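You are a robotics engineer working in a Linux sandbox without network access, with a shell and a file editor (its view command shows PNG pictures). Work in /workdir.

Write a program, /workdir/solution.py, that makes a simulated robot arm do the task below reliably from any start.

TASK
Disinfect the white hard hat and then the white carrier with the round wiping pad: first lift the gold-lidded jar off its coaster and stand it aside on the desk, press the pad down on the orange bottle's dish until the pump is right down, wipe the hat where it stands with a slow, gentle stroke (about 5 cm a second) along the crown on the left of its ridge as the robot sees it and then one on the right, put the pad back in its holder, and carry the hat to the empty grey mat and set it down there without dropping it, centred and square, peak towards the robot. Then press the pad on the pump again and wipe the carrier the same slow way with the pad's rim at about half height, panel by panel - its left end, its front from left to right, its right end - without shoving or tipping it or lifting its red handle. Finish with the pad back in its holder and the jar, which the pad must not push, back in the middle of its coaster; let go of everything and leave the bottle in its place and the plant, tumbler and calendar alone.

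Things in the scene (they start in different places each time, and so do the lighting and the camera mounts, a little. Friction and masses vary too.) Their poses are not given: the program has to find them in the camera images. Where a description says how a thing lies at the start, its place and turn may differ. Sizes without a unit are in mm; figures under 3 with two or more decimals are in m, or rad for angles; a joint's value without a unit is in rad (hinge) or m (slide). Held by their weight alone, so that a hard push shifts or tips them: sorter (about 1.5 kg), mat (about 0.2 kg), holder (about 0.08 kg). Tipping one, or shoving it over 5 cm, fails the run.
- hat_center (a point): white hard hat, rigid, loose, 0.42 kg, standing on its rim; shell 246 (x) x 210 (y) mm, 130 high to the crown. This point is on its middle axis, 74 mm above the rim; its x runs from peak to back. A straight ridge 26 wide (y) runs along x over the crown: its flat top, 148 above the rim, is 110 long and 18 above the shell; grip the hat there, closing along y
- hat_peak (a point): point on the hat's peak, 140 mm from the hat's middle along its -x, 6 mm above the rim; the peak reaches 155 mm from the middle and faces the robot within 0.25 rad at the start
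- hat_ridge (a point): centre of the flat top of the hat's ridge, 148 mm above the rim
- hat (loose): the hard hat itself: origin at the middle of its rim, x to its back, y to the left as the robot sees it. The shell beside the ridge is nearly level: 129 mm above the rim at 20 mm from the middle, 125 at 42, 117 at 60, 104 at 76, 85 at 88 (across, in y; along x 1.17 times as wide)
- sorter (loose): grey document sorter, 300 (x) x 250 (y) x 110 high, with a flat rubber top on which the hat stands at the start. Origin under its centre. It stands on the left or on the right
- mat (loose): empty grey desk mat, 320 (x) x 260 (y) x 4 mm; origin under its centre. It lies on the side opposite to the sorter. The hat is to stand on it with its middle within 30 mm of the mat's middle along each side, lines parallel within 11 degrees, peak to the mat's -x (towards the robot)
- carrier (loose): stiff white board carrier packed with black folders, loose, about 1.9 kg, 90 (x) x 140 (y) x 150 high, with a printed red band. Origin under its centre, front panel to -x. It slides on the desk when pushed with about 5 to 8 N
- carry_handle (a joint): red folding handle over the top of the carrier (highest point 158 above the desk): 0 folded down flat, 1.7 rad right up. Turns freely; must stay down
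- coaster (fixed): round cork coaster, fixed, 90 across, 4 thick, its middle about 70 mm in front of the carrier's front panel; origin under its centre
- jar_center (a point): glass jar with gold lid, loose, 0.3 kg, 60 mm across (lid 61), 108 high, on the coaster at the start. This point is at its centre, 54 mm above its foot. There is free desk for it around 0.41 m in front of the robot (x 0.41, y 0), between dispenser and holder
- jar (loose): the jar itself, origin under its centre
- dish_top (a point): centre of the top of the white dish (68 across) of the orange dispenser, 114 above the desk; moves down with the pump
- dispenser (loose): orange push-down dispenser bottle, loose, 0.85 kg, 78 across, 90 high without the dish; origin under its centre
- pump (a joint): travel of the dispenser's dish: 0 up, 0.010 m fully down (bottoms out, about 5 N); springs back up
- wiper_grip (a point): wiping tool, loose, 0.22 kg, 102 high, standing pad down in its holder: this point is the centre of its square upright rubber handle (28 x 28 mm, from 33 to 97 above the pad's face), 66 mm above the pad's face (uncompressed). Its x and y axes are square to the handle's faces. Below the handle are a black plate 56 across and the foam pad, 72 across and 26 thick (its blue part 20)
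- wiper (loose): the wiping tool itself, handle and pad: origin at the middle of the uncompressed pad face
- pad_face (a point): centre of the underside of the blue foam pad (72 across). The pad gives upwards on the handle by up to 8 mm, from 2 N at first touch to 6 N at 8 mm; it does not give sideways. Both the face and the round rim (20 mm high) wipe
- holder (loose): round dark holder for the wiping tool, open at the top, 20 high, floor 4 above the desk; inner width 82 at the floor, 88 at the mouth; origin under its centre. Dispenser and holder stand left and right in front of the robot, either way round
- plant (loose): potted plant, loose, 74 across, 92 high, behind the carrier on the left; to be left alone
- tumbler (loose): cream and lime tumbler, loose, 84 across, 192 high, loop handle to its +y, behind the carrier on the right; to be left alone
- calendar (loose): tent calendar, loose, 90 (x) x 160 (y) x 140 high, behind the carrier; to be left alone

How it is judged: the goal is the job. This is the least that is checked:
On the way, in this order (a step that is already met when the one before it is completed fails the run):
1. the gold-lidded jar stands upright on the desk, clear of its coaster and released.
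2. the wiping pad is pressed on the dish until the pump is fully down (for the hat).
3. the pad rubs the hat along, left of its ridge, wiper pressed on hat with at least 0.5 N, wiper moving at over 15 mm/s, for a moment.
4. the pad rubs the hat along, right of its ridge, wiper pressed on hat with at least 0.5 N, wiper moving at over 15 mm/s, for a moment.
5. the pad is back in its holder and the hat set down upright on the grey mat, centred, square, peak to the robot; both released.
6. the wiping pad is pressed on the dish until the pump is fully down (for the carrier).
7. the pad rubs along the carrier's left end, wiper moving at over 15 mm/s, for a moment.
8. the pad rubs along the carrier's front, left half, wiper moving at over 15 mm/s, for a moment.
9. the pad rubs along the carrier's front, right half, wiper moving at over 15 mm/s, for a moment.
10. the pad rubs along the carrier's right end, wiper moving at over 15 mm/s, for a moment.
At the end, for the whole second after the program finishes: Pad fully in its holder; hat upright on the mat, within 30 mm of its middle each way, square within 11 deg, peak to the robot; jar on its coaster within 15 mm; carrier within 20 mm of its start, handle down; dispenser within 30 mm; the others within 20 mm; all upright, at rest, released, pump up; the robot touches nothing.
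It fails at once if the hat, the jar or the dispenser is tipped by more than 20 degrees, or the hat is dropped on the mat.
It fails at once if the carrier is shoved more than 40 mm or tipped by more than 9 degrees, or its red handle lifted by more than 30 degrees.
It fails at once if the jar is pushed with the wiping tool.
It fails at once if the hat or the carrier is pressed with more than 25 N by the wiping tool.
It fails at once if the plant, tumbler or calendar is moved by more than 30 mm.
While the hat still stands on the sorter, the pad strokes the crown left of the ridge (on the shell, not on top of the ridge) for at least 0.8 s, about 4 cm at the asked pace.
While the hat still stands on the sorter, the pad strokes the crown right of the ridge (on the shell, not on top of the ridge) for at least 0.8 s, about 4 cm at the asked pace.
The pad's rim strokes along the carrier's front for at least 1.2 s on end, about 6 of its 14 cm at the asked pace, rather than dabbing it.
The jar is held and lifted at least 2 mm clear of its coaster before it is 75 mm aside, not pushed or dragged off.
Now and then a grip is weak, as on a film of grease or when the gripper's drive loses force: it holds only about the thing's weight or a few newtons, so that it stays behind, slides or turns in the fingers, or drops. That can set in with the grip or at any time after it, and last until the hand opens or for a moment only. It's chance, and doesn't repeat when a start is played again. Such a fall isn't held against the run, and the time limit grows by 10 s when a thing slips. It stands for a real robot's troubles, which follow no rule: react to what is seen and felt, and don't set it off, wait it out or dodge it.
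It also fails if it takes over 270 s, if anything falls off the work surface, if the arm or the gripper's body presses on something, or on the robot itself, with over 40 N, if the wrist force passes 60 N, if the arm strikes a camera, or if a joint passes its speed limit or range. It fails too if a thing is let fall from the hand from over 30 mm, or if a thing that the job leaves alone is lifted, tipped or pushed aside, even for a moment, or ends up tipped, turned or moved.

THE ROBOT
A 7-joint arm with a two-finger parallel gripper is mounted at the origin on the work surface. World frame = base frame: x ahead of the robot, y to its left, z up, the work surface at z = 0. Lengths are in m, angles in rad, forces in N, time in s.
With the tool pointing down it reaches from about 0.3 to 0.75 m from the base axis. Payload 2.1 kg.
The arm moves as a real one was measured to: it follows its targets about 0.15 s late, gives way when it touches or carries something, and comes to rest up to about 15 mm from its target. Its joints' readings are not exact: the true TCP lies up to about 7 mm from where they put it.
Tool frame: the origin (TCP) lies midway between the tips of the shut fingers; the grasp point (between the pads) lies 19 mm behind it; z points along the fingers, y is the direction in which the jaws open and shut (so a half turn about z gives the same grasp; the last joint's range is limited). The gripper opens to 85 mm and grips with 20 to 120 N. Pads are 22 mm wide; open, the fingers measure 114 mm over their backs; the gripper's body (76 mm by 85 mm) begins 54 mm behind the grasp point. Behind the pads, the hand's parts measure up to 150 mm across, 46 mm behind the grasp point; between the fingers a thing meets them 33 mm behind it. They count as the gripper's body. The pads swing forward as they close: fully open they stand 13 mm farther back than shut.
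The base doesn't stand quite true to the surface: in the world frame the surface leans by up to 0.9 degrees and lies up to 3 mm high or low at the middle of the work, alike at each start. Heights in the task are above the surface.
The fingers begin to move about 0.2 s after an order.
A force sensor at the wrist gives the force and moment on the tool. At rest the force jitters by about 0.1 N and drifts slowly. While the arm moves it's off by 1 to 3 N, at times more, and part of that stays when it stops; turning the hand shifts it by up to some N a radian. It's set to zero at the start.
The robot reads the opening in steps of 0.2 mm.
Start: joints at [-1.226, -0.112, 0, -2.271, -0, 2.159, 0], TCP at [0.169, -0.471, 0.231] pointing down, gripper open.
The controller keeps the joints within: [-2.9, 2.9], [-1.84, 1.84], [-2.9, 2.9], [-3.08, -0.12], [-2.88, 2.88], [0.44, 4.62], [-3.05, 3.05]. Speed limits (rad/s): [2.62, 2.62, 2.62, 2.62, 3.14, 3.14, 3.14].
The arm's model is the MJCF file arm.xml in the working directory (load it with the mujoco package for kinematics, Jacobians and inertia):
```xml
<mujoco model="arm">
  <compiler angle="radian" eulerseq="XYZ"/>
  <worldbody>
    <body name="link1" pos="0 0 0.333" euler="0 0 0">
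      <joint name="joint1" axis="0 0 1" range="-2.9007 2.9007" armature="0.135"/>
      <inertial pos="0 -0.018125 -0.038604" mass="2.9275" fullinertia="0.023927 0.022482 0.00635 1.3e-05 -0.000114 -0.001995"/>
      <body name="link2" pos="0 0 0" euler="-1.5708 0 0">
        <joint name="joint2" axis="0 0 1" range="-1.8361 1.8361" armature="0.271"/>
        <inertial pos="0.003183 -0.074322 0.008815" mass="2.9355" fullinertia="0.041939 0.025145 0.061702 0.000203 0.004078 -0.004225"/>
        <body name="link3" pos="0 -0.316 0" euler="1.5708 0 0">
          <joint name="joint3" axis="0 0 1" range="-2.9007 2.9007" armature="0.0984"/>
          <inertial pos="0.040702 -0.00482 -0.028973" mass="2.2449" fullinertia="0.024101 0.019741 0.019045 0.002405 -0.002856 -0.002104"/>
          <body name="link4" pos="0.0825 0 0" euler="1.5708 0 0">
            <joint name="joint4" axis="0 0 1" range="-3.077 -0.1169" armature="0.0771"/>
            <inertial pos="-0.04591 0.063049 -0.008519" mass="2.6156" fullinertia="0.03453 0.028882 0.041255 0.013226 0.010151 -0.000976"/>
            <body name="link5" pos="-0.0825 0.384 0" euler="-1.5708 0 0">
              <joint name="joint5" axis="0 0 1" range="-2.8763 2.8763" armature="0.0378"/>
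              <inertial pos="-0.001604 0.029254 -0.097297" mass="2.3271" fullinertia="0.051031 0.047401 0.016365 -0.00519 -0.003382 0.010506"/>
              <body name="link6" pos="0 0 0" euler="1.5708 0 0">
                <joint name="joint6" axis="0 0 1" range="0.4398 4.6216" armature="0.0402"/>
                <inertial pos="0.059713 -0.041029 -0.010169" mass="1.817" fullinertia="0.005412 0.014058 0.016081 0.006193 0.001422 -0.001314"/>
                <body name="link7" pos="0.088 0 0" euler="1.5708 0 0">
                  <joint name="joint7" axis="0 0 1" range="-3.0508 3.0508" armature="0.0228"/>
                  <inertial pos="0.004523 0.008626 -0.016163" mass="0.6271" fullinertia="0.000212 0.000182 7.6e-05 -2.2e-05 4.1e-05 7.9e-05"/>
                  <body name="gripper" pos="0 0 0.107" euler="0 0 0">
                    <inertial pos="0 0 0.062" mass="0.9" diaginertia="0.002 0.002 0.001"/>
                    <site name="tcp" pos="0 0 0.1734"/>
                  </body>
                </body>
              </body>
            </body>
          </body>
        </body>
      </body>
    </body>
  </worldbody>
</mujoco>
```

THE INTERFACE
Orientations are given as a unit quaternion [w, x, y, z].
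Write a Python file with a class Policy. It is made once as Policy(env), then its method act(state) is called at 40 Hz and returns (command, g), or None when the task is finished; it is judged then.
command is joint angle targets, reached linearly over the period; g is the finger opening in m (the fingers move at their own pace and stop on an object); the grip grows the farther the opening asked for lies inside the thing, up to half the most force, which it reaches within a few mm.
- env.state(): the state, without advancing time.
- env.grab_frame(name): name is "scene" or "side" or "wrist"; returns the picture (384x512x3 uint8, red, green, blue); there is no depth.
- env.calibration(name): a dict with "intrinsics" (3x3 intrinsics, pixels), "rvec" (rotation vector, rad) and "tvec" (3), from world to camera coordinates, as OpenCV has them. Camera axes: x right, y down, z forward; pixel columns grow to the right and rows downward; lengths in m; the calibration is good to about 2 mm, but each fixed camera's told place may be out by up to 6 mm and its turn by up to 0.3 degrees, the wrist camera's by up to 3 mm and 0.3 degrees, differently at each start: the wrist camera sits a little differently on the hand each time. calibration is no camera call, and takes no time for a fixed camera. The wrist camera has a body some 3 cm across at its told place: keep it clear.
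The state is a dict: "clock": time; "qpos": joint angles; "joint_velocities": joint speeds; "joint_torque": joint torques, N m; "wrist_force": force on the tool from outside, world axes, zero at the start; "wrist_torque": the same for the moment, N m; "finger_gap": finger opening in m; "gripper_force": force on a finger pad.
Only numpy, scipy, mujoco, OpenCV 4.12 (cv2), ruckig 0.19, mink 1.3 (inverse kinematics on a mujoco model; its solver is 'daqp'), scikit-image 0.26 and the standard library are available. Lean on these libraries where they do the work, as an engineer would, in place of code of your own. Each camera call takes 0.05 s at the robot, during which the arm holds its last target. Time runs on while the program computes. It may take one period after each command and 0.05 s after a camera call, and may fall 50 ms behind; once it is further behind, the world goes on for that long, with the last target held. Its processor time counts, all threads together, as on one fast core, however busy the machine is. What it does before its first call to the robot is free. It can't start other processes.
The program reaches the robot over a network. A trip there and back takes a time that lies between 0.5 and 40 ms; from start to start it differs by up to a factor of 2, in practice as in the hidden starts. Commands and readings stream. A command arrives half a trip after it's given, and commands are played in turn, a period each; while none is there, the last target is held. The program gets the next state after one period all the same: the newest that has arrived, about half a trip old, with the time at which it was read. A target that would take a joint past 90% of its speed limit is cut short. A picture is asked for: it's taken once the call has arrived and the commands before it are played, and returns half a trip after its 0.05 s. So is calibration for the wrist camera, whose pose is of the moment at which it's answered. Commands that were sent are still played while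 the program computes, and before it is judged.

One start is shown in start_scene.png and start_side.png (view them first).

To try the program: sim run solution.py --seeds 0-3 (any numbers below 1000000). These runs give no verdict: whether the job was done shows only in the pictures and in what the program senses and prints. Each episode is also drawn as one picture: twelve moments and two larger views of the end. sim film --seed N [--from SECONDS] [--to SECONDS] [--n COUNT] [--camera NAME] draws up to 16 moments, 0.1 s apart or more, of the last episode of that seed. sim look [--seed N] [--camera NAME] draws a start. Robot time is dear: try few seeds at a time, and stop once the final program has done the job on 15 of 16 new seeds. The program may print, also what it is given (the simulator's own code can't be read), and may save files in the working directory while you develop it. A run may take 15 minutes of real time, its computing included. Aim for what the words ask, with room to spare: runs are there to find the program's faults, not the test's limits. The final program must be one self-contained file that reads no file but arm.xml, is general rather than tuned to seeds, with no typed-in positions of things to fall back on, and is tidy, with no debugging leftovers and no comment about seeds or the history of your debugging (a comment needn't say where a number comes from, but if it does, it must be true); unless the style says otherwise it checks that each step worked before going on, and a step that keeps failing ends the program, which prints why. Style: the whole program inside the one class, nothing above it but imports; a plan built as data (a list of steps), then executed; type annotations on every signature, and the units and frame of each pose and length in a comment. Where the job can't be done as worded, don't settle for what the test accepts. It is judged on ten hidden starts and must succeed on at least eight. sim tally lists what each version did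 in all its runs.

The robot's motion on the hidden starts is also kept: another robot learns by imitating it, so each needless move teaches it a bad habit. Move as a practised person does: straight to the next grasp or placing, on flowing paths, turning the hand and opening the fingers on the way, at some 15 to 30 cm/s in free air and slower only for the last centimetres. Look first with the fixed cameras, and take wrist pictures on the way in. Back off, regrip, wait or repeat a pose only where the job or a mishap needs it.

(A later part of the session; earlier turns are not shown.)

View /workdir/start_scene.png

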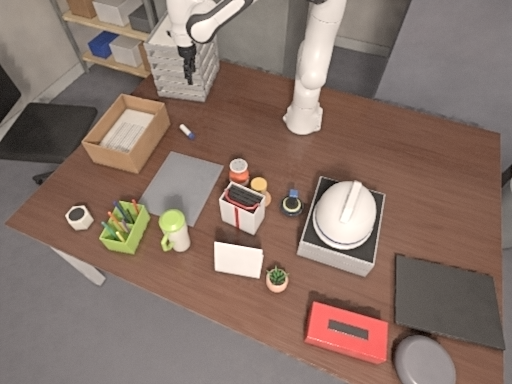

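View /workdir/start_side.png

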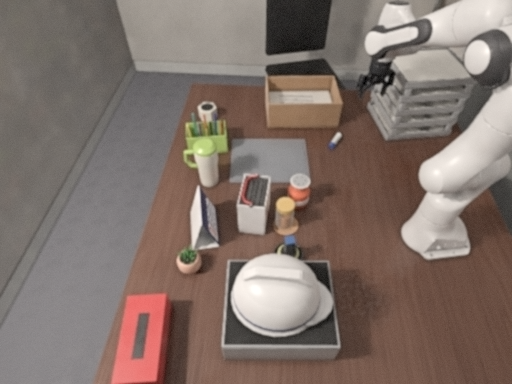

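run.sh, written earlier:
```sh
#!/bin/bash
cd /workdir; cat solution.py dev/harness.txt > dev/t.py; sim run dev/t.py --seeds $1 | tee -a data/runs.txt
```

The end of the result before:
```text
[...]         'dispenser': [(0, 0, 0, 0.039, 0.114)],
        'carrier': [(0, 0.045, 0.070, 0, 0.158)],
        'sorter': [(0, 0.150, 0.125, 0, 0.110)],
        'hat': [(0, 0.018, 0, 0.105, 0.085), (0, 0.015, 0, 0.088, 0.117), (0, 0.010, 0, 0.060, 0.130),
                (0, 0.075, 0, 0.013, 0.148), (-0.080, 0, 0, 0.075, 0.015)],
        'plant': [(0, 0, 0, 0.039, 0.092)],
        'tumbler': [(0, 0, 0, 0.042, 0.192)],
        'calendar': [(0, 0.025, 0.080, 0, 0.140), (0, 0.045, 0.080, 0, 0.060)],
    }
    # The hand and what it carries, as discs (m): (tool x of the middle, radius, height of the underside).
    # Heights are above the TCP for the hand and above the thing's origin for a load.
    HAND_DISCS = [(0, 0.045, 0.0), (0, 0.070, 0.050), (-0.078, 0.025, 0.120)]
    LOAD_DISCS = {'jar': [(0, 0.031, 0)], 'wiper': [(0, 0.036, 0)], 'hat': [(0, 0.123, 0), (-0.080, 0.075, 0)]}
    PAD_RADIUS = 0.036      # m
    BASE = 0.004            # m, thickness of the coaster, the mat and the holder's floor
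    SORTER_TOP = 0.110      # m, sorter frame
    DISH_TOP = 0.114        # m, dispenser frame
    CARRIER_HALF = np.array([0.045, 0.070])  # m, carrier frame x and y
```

```bash
cd /workdir && python dev/sv.py | tail -10 | cut -c1-110 && dev/run.sh 200-203 && python dev/ev.py $(grep -o 'log .*' data/runs.txt | tail -4 | cut -c5-)
```

```text
wiper [ 0.398 -0.182 -0.01  -0.384] [0.504 0.186 0.012 0.191] 0.078
dispenser [ 0.393 -0.183 -0.011 -0.664] [0.503 0.186 0.011 0.328] 0.078
carrier [ 0.575 -0.065 -0.01  -0.099] [0.691 0.066 0.014 0.127] 0.0
hat [ 0.459 -0.405  0.099 -0.199] [0.581 0.375 0.12  0.231] 0.296
sorter [ 0.456 -0.415 -0.012 -0.096] [0.579 0.375 0.012 0.1  ] 0.295
mat [ 0.452 -0.392 -0.013 -0.088] [0.588 0.4   0.013 0.095] 0.301
calendar [ 0.764 -0.069 -0.01  -0.325] [0.871 0.038 0.018 0.515] 0.0
tumbler [ 0.705 -0.285 -0.006 -1.321] [ 0.799 -0.18   0.018  0.827] 0.18
plant [0.724 0.128 0.    0.   ] [0.808 0.208 0.    0.   ] 0.128
holder [ 0.398 -0.182 -0.014 -0.384] [0.504 0.186 0.008 0.191] 0.078
seed 200: ran (78.15 s, 0.2 s of it while the program computed)
  peaks (forces smoothed over 0.04 s; joint_speed as a share of its limit): {'wrist_N': 11.07, 'joint_speed': 0.58}
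  printed:
    log 6407_17636
    11.7 s, press the pump for the hat: the grip on the wiper has gone weak
    45.3 s, press the pump for the carrier: the grip on the wiper has gone weak
seed 201: ran (69.6 s, 0.15 s of it while the program computed)
  peaks (forces smoothed over 0.04 s; joint_speed as a share of its limit): {'wrist_N': 10.27, 'joint_speed': 0.46}
  printed:
    log 0620_17636
seed 202: ran (70.58 s, 0.15 s of it while the program computed)
  peaks (forces smoothed over 0.04 s; joint_speed as a share of its limit): {'wrist_N': 10.93, 'joint_speed': 0.44}
  printed:
    log 2457_17636
seed 203: ran (71.08 s, 0.19 s of it while the program computed)
  peaks (forces smoothed over 0.04 s; joint_speed as a share of its limit): {'wrist_N': 10.41, 'joint_speed': 0.75}
  printed:
    log 4368_17636
seed 200 drawn, picture: /workdir/pics/film_85_200.png
seed 201 drawn, picture: /workdir/pics/film_85_201.png
seed 202 drawn, picture: /workdir/pics/film_85_202.png
seed 203 drawn, picture: /workdir/pics/film_85_203.png
4 run
6407_17636 77s 1.8s[2.4-3.9] 1.9s[2.4-4.0] 1.7s[1.8-2.6] 2.7s[1.5-2.9] 1.7s[1.8-2.5] weak  [' 0.016', ' 0.016'] 
      {carr: 1.2, disp: 0.4, sort: 0.3, mat: 0.6, cale: 0.3, tumb: 0.8, hold: 1.6} 
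      wiper [-0.001 -0.    -0.   ] hat [-0.    -0.    -0.002] wiper [-0.    -0.    -0.001] jar [ 0.001 -0.001  0.001]
0620_17636 68s 1.8s[2.4-3.6] 1.8s[2.9-4.6] 1.1s[0.9-2.8] 2.7s[1.5-2.5] 1.7s[1.7-2.4] weak  [' 0.015', ' 0.015'] 
      {carr: 0.3, disp: 0.1, sort: 0.2, mat: 0.6, cale: 0.0, tumb: 0.4, hold: 0.2} 
      wiper [ 0.    -0.    -0.006] hat [-0.017  0.001 -0.002] wiper [-0.    -0.001 -0.005] jar [ 0.    -0.    -0.004]
2457_17636 69s 1.9s[2.2-3.7] 1.8s[2.3-4.3] 1.7s[2.0-2.4] 2.7s[1.5-2.6] 1.7s[1.7-2.3] weak  [' 0.019', ' 0.019'] 
      {carr: 0.2, disp: 0.3, sort: 0.3, mat: 0.5, cale: 0.1, tumb: 1.3, hold: 2.0} 
      wiper [-0.002 -0.001 -0.   ] hat [-0.002  0.    -0.002] wiper [-0. -0. -0.] jar [ 0.001 -0.001 -0.001]
4368_17636 70s 1.6s[2.1-4.2] 1.9s[2.1-3.8] 1.7s[1.4-2.3] 2.7s[1.0-3.0] 1.7s[1.7-2.4] weak  [' 0.015', ' 0.015'] 
      {carr: 0.3, disp: 0.1, sort: 0.4, mat: 1.8, cale: 0.8, tumb: 2.7, hold: 0.9} 
      wiper [-0.001 -0.    -0.004] hat [-0.015  0.     0.004] wiper [-0.    -0.001 -0.004] jar [ 0.001  0.    -0.004]
```

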